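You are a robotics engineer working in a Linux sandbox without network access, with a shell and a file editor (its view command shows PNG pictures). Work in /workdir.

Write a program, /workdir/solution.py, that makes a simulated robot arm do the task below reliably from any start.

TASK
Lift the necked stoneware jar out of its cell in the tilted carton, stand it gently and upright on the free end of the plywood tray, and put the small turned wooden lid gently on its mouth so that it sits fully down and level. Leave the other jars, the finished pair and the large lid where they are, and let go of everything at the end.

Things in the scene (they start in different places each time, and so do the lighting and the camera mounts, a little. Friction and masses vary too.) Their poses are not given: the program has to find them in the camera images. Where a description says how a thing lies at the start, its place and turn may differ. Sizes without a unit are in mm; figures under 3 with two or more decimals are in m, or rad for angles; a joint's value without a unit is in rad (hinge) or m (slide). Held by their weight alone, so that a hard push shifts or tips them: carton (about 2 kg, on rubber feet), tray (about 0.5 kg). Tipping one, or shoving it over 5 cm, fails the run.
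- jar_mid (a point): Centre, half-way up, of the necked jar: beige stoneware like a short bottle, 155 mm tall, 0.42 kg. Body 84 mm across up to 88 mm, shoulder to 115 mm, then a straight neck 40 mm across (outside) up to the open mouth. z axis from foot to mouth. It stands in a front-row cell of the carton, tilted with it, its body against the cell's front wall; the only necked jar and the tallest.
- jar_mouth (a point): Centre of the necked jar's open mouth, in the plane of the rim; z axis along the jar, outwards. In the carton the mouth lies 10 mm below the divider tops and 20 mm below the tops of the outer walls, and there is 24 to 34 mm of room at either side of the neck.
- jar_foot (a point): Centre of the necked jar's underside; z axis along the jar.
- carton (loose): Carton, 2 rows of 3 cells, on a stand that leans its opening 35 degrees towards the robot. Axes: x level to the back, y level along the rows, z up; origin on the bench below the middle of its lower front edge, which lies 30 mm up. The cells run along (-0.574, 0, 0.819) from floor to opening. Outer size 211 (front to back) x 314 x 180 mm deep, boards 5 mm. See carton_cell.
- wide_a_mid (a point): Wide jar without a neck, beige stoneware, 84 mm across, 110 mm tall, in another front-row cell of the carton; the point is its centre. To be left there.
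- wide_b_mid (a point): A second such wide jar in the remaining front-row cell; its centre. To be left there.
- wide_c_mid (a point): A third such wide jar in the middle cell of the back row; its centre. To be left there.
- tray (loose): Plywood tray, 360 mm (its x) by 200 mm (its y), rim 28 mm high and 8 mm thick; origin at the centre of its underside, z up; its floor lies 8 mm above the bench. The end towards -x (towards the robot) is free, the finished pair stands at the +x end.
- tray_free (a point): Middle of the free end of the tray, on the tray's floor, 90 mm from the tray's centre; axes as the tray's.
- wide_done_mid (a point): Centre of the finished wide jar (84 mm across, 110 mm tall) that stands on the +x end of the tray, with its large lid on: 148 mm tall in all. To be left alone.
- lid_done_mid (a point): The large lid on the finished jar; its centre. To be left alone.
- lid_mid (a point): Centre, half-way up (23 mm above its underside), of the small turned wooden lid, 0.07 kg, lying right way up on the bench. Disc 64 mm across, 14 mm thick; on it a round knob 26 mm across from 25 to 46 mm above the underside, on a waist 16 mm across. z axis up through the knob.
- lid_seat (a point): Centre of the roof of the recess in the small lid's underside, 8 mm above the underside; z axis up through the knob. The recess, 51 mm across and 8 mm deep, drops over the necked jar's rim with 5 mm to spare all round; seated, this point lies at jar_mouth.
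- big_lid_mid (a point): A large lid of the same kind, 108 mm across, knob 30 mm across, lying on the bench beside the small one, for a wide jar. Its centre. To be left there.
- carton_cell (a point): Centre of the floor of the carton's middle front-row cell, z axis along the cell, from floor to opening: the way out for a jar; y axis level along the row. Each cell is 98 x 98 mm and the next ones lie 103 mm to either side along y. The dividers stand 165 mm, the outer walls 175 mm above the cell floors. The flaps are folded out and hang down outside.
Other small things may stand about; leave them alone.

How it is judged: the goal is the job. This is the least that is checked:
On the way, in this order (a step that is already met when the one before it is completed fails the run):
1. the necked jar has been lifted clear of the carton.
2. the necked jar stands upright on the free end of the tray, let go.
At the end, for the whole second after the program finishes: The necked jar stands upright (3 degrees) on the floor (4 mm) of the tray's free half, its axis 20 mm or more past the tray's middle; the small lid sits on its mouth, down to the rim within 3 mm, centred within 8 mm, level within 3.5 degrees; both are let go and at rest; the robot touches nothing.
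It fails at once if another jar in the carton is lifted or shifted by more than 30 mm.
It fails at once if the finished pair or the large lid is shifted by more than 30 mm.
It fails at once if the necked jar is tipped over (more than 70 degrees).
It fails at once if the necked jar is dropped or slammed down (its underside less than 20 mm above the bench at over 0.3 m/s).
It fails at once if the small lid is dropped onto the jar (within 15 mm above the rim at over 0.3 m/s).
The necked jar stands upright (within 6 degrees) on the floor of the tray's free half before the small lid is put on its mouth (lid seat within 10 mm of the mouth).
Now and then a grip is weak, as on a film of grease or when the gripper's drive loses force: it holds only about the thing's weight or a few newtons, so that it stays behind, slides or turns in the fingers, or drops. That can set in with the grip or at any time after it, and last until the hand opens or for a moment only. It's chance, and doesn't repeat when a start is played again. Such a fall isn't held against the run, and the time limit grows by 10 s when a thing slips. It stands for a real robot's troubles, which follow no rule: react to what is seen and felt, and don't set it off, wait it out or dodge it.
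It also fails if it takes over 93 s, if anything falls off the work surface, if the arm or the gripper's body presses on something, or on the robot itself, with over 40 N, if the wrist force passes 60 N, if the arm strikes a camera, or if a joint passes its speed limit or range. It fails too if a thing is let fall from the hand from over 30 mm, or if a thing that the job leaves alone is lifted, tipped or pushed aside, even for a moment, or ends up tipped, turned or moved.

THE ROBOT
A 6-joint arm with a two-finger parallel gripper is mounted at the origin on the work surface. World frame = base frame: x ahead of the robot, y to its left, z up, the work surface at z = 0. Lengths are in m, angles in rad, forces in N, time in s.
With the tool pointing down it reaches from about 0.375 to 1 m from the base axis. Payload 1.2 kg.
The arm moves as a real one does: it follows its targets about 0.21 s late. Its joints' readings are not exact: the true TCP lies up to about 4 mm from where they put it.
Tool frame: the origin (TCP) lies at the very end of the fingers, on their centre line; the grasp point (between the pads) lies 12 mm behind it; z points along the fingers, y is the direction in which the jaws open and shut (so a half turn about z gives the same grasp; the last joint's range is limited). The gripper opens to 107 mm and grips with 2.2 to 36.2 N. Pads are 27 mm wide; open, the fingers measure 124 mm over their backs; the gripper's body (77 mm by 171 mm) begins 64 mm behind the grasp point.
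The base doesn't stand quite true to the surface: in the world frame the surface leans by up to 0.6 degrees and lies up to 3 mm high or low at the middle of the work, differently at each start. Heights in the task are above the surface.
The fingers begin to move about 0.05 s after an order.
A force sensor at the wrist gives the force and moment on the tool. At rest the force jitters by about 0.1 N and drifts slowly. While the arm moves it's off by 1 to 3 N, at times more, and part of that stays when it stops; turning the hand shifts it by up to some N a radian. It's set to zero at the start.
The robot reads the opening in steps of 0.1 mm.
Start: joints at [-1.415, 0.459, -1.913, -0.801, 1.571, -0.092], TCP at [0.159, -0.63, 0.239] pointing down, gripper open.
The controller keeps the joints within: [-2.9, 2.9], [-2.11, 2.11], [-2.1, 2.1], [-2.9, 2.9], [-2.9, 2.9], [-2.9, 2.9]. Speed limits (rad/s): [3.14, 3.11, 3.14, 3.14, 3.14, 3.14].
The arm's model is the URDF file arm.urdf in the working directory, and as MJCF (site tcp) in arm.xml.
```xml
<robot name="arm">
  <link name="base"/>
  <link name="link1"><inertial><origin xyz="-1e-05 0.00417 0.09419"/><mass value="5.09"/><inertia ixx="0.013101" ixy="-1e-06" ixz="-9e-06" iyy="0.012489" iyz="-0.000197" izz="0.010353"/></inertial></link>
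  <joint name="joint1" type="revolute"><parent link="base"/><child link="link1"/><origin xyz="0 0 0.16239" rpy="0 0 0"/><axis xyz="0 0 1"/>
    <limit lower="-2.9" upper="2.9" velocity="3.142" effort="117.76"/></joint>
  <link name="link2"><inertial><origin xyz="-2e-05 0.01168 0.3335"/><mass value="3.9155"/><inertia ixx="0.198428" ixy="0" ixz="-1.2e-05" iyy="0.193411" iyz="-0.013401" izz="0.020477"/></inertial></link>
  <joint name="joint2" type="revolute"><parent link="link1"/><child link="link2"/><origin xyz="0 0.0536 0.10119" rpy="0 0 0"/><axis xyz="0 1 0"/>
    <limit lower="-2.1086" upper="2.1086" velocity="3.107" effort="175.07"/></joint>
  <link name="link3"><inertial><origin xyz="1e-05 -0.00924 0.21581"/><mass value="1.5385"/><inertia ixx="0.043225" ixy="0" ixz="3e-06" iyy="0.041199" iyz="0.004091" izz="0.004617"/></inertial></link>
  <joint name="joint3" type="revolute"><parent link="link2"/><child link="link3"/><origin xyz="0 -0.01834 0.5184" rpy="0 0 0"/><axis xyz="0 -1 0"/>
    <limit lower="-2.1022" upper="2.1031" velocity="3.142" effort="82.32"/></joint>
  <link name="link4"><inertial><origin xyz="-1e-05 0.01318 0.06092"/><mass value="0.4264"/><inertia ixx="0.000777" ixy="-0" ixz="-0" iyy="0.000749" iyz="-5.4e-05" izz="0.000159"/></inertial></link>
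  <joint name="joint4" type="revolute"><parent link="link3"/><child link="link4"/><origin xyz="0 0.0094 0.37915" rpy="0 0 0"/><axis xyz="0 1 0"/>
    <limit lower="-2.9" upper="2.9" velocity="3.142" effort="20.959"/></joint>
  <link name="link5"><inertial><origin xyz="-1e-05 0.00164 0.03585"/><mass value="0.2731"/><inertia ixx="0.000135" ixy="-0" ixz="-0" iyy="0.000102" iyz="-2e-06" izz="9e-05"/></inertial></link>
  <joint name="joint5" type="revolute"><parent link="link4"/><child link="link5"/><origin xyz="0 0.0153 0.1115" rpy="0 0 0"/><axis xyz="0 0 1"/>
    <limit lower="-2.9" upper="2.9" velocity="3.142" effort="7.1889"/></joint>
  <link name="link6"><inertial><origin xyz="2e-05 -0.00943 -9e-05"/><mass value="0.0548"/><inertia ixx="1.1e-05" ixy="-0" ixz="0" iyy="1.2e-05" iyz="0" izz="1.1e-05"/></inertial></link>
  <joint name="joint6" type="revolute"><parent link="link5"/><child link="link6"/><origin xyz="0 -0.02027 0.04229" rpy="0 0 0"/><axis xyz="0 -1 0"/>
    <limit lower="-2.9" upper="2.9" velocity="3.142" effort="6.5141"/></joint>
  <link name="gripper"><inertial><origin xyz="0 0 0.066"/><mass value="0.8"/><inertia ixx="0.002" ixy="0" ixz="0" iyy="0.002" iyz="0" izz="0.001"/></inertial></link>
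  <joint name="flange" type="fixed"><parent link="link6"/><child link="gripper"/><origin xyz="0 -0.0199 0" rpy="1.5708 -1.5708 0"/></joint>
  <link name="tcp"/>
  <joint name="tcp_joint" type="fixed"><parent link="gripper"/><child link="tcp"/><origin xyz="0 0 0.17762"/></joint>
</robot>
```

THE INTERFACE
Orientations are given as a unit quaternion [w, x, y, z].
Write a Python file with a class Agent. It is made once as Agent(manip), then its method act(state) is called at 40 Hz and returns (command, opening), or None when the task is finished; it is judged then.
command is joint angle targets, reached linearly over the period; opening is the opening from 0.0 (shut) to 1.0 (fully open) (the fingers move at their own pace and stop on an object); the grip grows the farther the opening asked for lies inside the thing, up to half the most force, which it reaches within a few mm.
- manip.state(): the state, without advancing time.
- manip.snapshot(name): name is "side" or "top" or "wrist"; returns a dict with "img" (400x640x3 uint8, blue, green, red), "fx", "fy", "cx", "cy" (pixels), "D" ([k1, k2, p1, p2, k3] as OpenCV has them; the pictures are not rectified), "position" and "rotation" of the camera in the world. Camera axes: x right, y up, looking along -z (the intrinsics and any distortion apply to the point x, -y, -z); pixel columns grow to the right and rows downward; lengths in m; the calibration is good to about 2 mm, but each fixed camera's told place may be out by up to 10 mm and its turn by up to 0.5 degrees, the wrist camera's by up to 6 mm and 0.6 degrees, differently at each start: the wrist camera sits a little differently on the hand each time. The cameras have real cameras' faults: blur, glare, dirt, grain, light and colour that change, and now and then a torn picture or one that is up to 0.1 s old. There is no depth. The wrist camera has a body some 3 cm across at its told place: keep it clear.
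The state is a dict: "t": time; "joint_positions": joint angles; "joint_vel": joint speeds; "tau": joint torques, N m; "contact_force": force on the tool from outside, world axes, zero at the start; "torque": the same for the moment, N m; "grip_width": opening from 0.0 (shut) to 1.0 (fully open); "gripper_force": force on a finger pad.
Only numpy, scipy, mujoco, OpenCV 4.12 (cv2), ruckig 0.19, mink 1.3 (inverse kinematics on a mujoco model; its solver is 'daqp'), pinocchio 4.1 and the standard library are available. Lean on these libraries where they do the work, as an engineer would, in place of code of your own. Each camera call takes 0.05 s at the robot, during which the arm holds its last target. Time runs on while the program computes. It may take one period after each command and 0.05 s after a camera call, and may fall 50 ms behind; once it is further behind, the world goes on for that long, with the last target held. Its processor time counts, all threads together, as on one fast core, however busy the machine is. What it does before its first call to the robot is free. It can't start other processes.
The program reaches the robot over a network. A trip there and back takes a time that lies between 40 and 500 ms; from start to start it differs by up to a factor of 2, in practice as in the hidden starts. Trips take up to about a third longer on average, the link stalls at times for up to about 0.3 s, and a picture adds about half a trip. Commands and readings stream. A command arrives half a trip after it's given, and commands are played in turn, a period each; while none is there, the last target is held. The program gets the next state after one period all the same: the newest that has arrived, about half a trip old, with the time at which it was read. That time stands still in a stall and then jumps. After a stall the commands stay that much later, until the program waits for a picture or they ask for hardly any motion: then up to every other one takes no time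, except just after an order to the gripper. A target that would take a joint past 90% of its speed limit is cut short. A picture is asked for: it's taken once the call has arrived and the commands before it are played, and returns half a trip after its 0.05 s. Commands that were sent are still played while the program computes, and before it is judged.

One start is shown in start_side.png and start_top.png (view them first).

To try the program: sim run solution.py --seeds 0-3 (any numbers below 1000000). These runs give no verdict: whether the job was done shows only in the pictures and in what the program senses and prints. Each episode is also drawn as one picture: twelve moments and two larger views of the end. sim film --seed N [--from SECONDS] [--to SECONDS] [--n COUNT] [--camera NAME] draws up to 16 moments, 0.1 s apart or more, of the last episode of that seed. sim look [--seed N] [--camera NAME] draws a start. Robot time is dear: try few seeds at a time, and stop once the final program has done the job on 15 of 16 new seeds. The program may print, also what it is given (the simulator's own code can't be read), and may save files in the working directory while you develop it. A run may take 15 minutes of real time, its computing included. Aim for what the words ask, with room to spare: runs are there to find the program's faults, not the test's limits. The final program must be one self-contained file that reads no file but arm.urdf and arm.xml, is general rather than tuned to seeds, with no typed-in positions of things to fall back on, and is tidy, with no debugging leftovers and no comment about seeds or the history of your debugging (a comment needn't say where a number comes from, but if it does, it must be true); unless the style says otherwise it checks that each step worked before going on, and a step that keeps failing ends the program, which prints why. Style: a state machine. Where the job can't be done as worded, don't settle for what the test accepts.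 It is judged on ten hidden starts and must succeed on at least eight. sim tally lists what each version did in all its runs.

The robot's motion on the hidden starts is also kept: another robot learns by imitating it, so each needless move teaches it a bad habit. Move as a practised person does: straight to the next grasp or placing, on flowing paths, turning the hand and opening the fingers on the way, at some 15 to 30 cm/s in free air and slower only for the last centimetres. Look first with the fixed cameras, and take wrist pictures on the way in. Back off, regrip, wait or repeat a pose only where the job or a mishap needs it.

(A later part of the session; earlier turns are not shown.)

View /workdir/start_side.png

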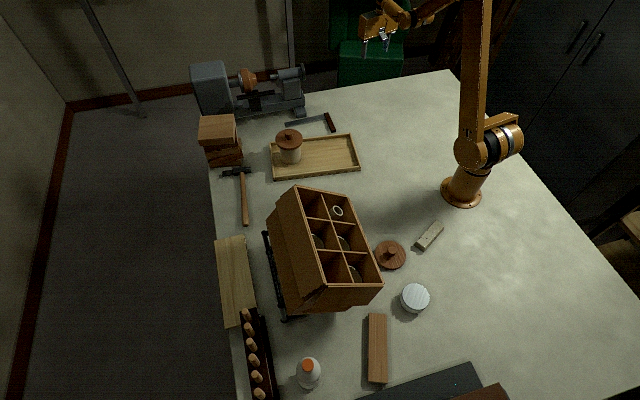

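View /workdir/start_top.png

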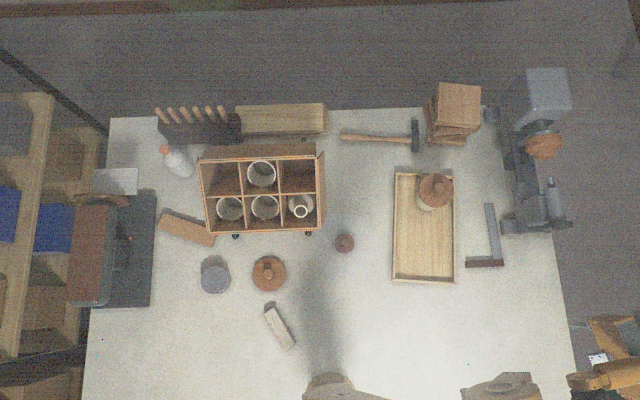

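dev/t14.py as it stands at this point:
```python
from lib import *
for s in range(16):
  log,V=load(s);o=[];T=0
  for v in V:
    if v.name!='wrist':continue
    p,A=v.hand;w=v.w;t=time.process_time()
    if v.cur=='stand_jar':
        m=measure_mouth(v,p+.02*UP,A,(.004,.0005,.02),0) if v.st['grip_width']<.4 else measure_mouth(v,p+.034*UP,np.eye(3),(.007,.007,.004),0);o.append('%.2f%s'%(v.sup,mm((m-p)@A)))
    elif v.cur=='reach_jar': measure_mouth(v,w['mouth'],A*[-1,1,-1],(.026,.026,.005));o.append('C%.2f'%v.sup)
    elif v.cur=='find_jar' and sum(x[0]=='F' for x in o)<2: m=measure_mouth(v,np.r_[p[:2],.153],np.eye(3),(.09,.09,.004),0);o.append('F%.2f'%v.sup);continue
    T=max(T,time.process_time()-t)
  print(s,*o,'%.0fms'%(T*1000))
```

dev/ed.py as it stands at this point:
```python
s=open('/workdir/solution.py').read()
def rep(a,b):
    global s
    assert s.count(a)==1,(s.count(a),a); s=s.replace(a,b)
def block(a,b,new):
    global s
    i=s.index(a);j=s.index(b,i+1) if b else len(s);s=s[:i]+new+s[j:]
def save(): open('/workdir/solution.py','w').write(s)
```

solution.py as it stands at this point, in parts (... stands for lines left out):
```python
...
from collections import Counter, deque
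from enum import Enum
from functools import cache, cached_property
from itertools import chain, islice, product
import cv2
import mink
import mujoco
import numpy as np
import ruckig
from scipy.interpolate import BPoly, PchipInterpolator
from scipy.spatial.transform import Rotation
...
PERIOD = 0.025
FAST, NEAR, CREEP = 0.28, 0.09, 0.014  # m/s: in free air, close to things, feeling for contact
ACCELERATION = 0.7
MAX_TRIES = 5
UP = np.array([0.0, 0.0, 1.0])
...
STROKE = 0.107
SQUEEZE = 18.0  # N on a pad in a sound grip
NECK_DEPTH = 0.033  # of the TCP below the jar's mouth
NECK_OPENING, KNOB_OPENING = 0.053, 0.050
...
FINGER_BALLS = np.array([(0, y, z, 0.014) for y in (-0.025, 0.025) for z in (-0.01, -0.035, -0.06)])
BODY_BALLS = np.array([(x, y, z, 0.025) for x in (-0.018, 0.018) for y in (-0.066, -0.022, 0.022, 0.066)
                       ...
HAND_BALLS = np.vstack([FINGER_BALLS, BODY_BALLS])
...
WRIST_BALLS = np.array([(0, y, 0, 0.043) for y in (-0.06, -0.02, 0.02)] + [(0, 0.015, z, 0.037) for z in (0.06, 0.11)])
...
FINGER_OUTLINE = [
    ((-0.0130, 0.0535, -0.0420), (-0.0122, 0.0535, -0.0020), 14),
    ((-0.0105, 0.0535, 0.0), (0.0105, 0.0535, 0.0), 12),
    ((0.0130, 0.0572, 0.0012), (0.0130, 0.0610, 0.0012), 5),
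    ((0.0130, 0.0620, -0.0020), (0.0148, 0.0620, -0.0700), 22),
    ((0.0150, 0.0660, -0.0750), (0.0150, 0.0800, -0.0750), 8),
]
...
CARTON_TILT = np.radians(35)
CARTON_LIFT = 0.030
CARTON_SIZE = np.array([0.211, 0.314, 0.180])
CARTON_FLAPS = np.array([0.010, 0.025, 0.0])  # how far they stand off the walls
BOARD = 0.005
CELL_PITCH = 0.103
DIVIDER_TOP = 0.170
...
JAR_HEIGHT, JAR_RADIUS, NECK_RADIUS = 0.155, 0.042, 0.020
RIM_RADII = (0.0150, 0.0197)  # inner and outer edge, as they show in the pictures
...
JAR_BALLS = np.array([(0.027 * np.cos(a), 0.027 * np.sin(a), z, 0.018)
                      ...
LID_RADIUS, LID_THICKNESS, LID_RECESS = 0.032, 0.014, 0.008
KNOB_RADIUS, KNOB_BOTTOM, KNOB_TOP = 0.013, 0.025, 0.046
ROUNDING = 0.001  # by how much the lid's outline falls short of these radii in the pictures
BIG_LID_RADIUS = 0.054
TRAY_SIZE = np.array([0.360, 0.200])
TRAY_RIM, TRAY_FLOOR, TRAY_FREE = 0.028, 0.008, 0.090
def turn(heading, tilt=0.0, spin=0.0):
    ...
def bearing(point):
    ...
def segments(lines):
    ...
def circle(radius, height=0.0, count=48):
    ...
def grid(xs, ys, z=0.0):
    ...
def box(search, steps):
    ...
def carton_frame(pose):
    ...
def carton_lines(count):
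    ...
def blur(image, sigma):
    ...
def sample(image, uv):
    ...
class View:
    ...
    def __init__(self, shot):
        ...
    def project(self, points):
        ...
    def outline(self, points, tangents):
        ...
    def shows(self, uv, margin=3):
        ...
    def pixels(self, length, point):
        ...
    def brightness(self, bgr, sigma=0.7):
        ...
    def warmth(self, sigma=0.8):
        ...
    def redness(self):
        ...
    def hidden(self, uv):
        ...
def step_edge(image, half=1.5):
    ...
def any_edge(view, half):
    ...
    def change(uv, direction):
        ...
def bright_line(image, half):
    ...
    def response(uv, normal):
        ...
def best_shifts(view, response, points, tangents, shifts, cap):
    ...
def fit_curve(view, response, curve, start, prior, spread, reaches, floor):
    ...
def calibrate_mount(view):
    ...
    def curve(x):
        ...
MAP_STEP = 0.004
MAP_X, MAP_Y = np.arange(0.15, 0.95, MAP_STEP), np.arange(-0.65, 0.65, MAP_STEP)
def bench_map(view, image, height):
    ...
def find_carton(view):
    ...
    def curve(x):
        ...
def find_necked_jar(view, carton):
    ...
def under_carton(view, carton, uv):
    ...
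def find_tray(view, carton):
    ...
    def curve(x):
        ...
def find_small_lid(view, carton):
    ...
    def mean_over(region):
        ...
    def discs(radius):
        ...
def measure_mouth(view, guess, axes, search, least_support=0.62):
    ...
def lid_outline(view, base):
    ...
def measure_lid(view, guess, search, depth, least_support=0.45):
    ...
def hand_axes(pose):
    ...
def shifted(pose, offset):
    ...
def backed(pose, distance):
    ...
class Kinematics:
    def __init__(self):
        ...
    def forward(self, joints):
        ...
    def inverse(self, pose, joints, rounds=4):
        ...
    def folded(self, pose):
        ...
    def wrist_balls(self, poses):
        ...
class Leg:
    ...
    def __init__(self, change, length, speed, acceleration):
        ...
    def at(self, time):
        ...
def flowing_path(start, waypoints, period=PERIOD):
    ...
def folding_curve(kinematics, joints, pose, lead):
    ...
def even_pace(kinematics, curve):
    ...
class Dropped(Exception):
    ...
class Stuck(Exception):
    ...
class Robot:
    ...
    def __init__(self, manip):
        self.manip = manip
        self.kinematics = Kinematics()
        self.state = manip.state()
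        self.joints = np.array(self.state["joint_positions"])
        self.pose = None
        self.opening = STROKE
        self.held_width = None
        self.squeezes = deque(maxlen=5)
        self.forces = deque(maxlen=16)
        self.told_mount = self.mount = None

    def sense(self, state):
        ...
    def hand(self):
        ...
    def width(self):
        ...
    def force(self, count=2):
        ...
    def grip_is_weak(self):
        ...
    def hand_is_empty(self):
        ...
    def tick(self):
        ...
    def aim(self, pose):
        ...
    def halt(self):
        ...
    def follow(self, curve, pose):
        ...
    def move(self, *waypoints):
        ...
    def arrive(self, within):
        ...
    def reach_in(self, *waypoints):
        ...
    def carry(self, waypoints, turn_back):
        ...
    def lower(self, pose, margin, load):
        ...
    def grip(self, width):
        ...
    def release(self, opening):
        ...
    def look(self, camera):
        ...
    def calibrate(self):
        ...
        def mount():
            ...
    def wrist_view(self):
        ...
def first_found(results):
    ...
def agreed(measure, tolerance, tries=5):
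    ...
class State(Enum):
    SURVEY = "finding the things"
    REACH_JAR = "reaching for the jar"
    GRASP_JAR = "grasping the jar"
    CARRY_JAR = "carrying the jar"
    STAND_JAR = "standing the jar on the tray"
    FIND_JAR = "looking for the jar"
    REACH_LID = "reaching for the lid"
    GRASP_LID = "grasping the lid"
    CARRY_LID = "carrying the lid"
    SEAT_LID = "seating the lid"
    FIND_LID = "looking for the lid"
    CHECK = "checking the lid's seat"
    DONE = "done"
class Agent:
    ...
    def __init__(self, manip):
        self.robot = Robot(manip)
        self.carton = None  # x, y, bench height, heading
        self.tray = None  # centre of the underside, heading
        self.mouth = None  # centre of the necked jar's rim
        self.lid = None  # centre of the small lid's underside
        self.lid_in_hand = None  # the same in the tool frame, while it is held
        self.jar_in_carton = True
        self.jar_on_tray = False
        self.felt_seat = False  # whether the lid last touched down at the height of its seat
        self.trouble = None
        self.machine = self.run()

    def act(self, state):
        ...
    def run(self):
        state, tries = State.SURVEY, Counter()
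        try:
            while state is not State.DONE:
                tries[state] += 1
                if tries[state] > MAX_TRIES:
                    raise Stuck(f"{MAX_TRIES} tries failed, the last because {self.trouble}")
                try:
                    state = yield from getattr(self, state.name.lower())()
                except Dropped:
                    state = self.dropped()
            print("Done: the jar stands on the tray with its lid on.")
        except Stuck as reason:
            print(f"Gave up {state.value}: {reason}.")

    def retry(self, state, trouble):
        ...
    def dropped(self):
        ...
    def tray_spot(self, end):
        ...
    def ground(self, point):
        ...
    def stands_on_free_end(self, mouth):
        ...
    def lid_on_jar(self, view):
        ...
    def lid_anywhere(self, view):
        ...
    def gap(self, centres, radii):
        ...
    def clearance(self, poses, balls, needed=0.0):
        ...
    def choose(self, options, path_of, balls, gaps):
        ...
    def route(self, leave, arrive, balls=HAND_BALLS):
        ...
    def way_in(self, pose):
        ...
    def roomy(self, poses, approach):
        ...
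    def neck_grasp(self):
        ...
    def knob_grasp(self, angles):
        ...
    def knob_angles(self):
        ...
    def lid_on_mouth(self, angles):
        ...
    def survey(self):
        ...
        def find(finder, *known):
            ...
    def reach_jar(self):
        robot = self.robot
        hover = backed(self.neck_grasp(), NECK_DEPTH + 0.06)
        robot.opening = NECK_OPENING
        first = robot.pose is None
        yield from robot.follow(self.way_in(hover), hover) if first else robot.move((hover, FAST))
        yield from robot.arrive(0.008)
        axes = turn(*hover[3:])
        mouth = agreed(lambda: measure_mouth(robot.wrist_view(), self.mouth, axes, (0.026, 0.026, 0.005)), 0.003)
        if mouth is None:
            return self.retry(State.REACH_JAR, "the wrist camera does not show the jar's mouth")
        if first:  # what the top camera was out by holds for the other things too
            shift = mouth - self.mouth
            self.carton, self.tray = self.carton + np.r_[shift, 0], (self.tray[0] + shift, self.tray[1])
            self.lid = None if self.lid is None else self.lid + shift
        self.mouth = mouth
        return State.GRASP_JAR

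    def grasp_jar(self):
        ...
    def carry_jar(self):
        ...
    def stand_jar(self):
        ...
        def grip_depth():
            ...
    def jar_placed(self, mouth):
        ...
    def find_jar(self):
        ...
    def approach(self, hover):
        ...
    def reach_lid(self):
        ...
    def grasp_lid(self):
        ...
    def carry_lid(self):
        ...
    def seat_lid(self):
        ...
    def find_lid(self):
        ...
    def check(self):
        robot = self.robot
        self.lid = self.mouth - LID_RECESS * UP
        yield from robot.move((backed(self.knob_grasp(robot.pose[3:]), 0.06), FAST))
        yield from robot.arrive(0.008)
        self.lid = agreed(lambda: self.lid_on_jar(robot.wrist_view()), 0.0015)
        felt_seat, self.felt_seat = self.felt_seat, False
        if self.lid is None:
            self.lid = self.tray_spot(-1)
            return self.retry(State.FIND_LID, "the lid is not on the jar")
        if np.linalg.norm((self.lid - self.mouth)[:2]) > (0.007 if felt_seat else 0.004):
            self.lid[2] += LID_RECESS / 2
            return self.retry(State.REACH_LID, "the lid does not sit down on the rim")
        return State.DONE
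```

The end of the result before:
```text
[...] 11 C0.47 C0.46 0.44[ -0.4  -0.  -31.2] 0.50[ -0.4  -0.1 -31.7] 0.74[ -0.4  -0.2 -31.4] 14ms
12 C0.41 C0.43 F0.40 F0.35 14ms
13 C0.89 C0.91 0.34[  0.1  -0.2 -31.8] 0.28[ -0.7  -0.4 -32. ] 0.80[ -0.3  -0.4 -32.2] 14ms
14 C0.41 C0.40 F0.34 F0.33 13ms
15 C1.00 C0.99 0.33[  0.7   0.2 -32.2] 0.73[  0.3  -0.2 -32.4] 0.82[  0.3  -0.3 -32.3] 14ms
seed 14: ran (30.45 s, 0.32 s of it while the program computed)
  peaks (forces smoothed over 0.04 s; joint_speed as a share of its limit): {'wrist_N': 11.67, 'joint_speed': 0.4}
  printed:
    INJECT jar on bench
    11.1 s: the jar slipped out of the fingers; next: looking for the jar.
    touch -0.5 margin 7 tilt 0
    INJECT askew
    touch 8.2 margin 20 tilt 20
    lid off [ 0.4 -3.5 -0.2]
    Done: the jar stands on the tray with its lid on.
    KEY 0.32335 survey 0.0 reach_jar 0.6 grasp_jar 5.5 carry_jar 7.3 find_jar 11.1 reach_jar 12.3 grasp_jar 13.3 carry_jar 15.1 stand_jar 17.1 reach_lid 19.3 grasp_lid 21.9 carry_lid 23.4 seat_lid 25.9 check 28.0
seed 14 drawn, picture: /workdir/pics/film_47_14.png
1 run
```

```bash
cd /workdir; sed -i "s/view.sup=s;/view.sup=max(s,getattr(view,'sup',0));/" dev/lib.py; python3 dev/t14.py | sed 's/\[[^]]*\]//g'; sim film --seed 14 --from 27.6 --to 29 --n 8 --camera wrist | cut -d' ' -f2 | xargs -I{} cp {} pics/a.png;  awk 'length>120{print FILENAME":"FNR": "length}' solution.py
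```

View /workdir/pics/a.png

```text
0 C0.97 C0.97 0.69 0.80 0.80 17ms
1 C1.00 C1.00 0.72 0.67 0.69 28ms
2 C1.00 C1.00 0.77 0.85 0.82 16ms
3 C0.92 C0.91 F0.49 F0.48 16ms
4 C0.89 C0.86 0.83 0.78 0.76 25ms
5 C1.00 C0.99 0.86 F0.90 F0.91 16ms
6 C1.00 C0.99 0.74 0.90 0.89 17ms
7 C1.00 C0.98 0.79 0.84 0.86 18ms
8 C0.99 C0.98 C0.98 C0.99 0.77 0.79 0.77 0.77 0.76 20ms
9 C0.99 C0.99 0.75 0.85 0.83 16ms
10 C1.00 C1.00 0.75 0.79 0.82 0.79 0.84 0.80 F0.82 F0.79 16ms
11 C0.90 C0.91 0.79 0.74 0.75 16ms
12 C1.00 C1.00 F0.49 F0.42 15ms
13 C0.91 C0.92 0.78 0.89 0.83 21ms
14 C0.93 C0.90 F0.75 F0.71 C0.78 C0.82 0.79 0.81 0.82 16ms
15 C1.00 C0.99 0.79 0.86 0.88 16ms
```

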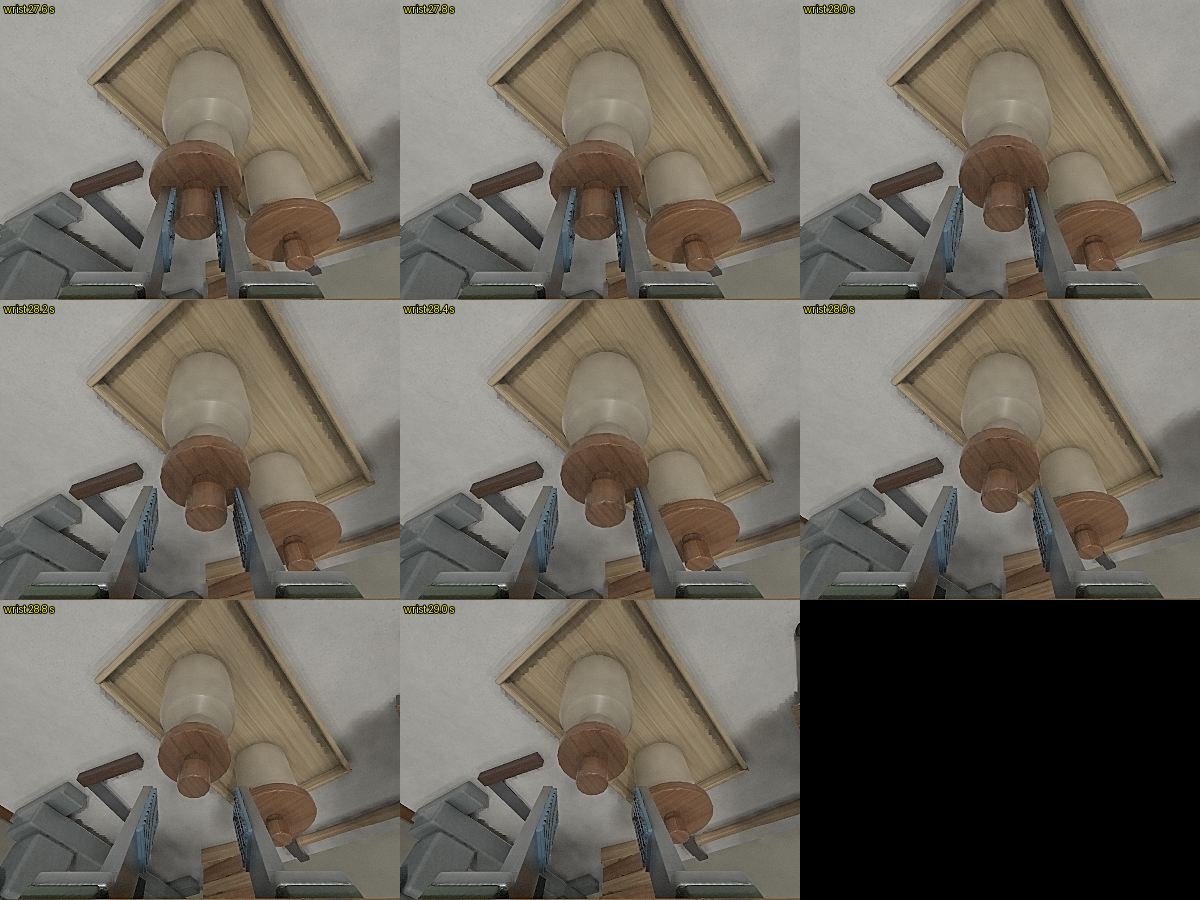

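```bash
cd /workdir; cat > dev/e11.py <<'E'
from ed import *
rep('''        first = robot.pose is None
        yield from robot.follow(self.way_in(hover), hover) if first else robot.move((hover, FAST))
''','''        if robot.pose is None:
            yield from robot.follow(self.way_in(hover), hover)
        else:
            yield from robot.move((hover, FAST))
''')
rep('''        if first:  # what the top camera was out by holds for the other things too
            shift = mouth - self.mouth
''','''        if not self.survey_corrected:  # what the fixed camera was out by holds for the other things too
            shift, self.survey_corrected = mouth - self.mouth, True
''')
rep("        self.jar_in_carton = True\n","        self.survey_corrected = False\n        self.jar_in_carton = True\n")
rep('''            print("Done: the jar stands on the tray with its lid on.")\n''','')
rep('''        if np.linalg.norm((self.lid - self.mouth)[:2]) > (''','''        off_centre = np.linalg.norm((self.lid - self.mouth)[:2])
        if off_centre > (''')
rep('''        return State.DONE
''','''        print(f"Done: the jar stands on the tray, its lid is seen {1000 * off_centre:.1f} mm off centre"
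              + (" and was felt to seat." if felt_seat else "."))
        return State.DONE
''')
rep("        self.pose = None\n","        self.pose = None  # the hand's target, once the wrist is folded\n")
save()
E
python3 dev/e11.py; sim run solution.py --seeds 100-105 | tee dev/f1.txt
```

```text
seed 100: ran (23.05 s, 0.24 s of it while the program computed)
  peaks (forces smoothed over 0.04 s; joint_speed as a share of its limit): {'wrist_N': 12.43, 'joint_speed': 0.42}
  printed:
    Done: the jar stands on the tray, its lid is seen 0.2 mm off centre and was felt to seat.
seed 101: ran (25.47 s, 0.18 s of it while the program computed)
  peaks (forces smoothed over 0.04 s; joint_speed as a share of its limit): {'wrist_N': 11.08, 'joint_speed': 0.37}
  printed:
    Done: the jar stands on the tray, its lid is seen 0.4 mm off centre and was felt to seat.
seed 102: ran (23.8 s, 0.24 s of it while the program computed)
  peaks (forces smoothed over 0.04 s; joint_speed as a share of its limit): {'wrist_N': 13.57, 'joint_speed': 0.43}
  printed:
    Done: the jar stands on the tray, its lid is seen 1.6 mm off centre and was felt to seat.
seed 103: ran (24.34 s, 0.18 s of it while the program computed)
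  peaks (forces smoothed over 0.04 s; joint_speed as a share of its limit): {'wrist_N': 13.08, 'joint_speed': 0.46}
  printed:
    Done: the jar stands on the tray, its lid is seen 0.3 mm off centre and was felt to seat.
seed 104: ran (23.72 s, 0.1 s of it while the program computed)
  peaks (forces smoothed over 0.04 s; joint_speed as a share of its limit): {'wrist_N': 11.19, 'joint_speed': 0.46}
  printed:
    Done: the jar stands on the tray, its lid is seen 1.1 mm off centre and was felt to seat.
seed 105: ran (25.51 s, 0.21 s of it while the program computed)
  peaks (forces smoothed over 0.04 s; joint_speed as a share of its limit): {'wrist_N': 22.91, 'joint_speed': 0.46}
  printed:
    16.6 s: the fingers met something on the way to the knob; next: reaching for the lid.
    18.6 s: the fingers met something on the way to the knob; next: reaching for the lid.
    20.5 s: the fingers met something on the way to the knob; next: reaching for the lid.
    22.3 s: the fingers met something on the way to the knob; next: reaching for the lid.
    24.1 s: the fingers met something on the way to the knob; next: reaching for the lid.
    Gave up reaching for the lid: 5 tries failed, the last because the fingers met something on the way to the knob.
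seed 100 drawn, picture: /workdir/pics/film_53_100.png
seed 101 drawn, picture: /workdir/pics/film_53_101.png
seed 102 drawn, picture: /workdir/pics/film_53_102.png
seed 103 drawn, picture: /workdir/pics/film_53_103.png
seed 104 drawn, picture: /workdir/pics/film_53_104.png
seed 105 drawn, picture: /workdir/pics/film_53_105.png
6 run
```

View /workdir/pics/film_53_105.png

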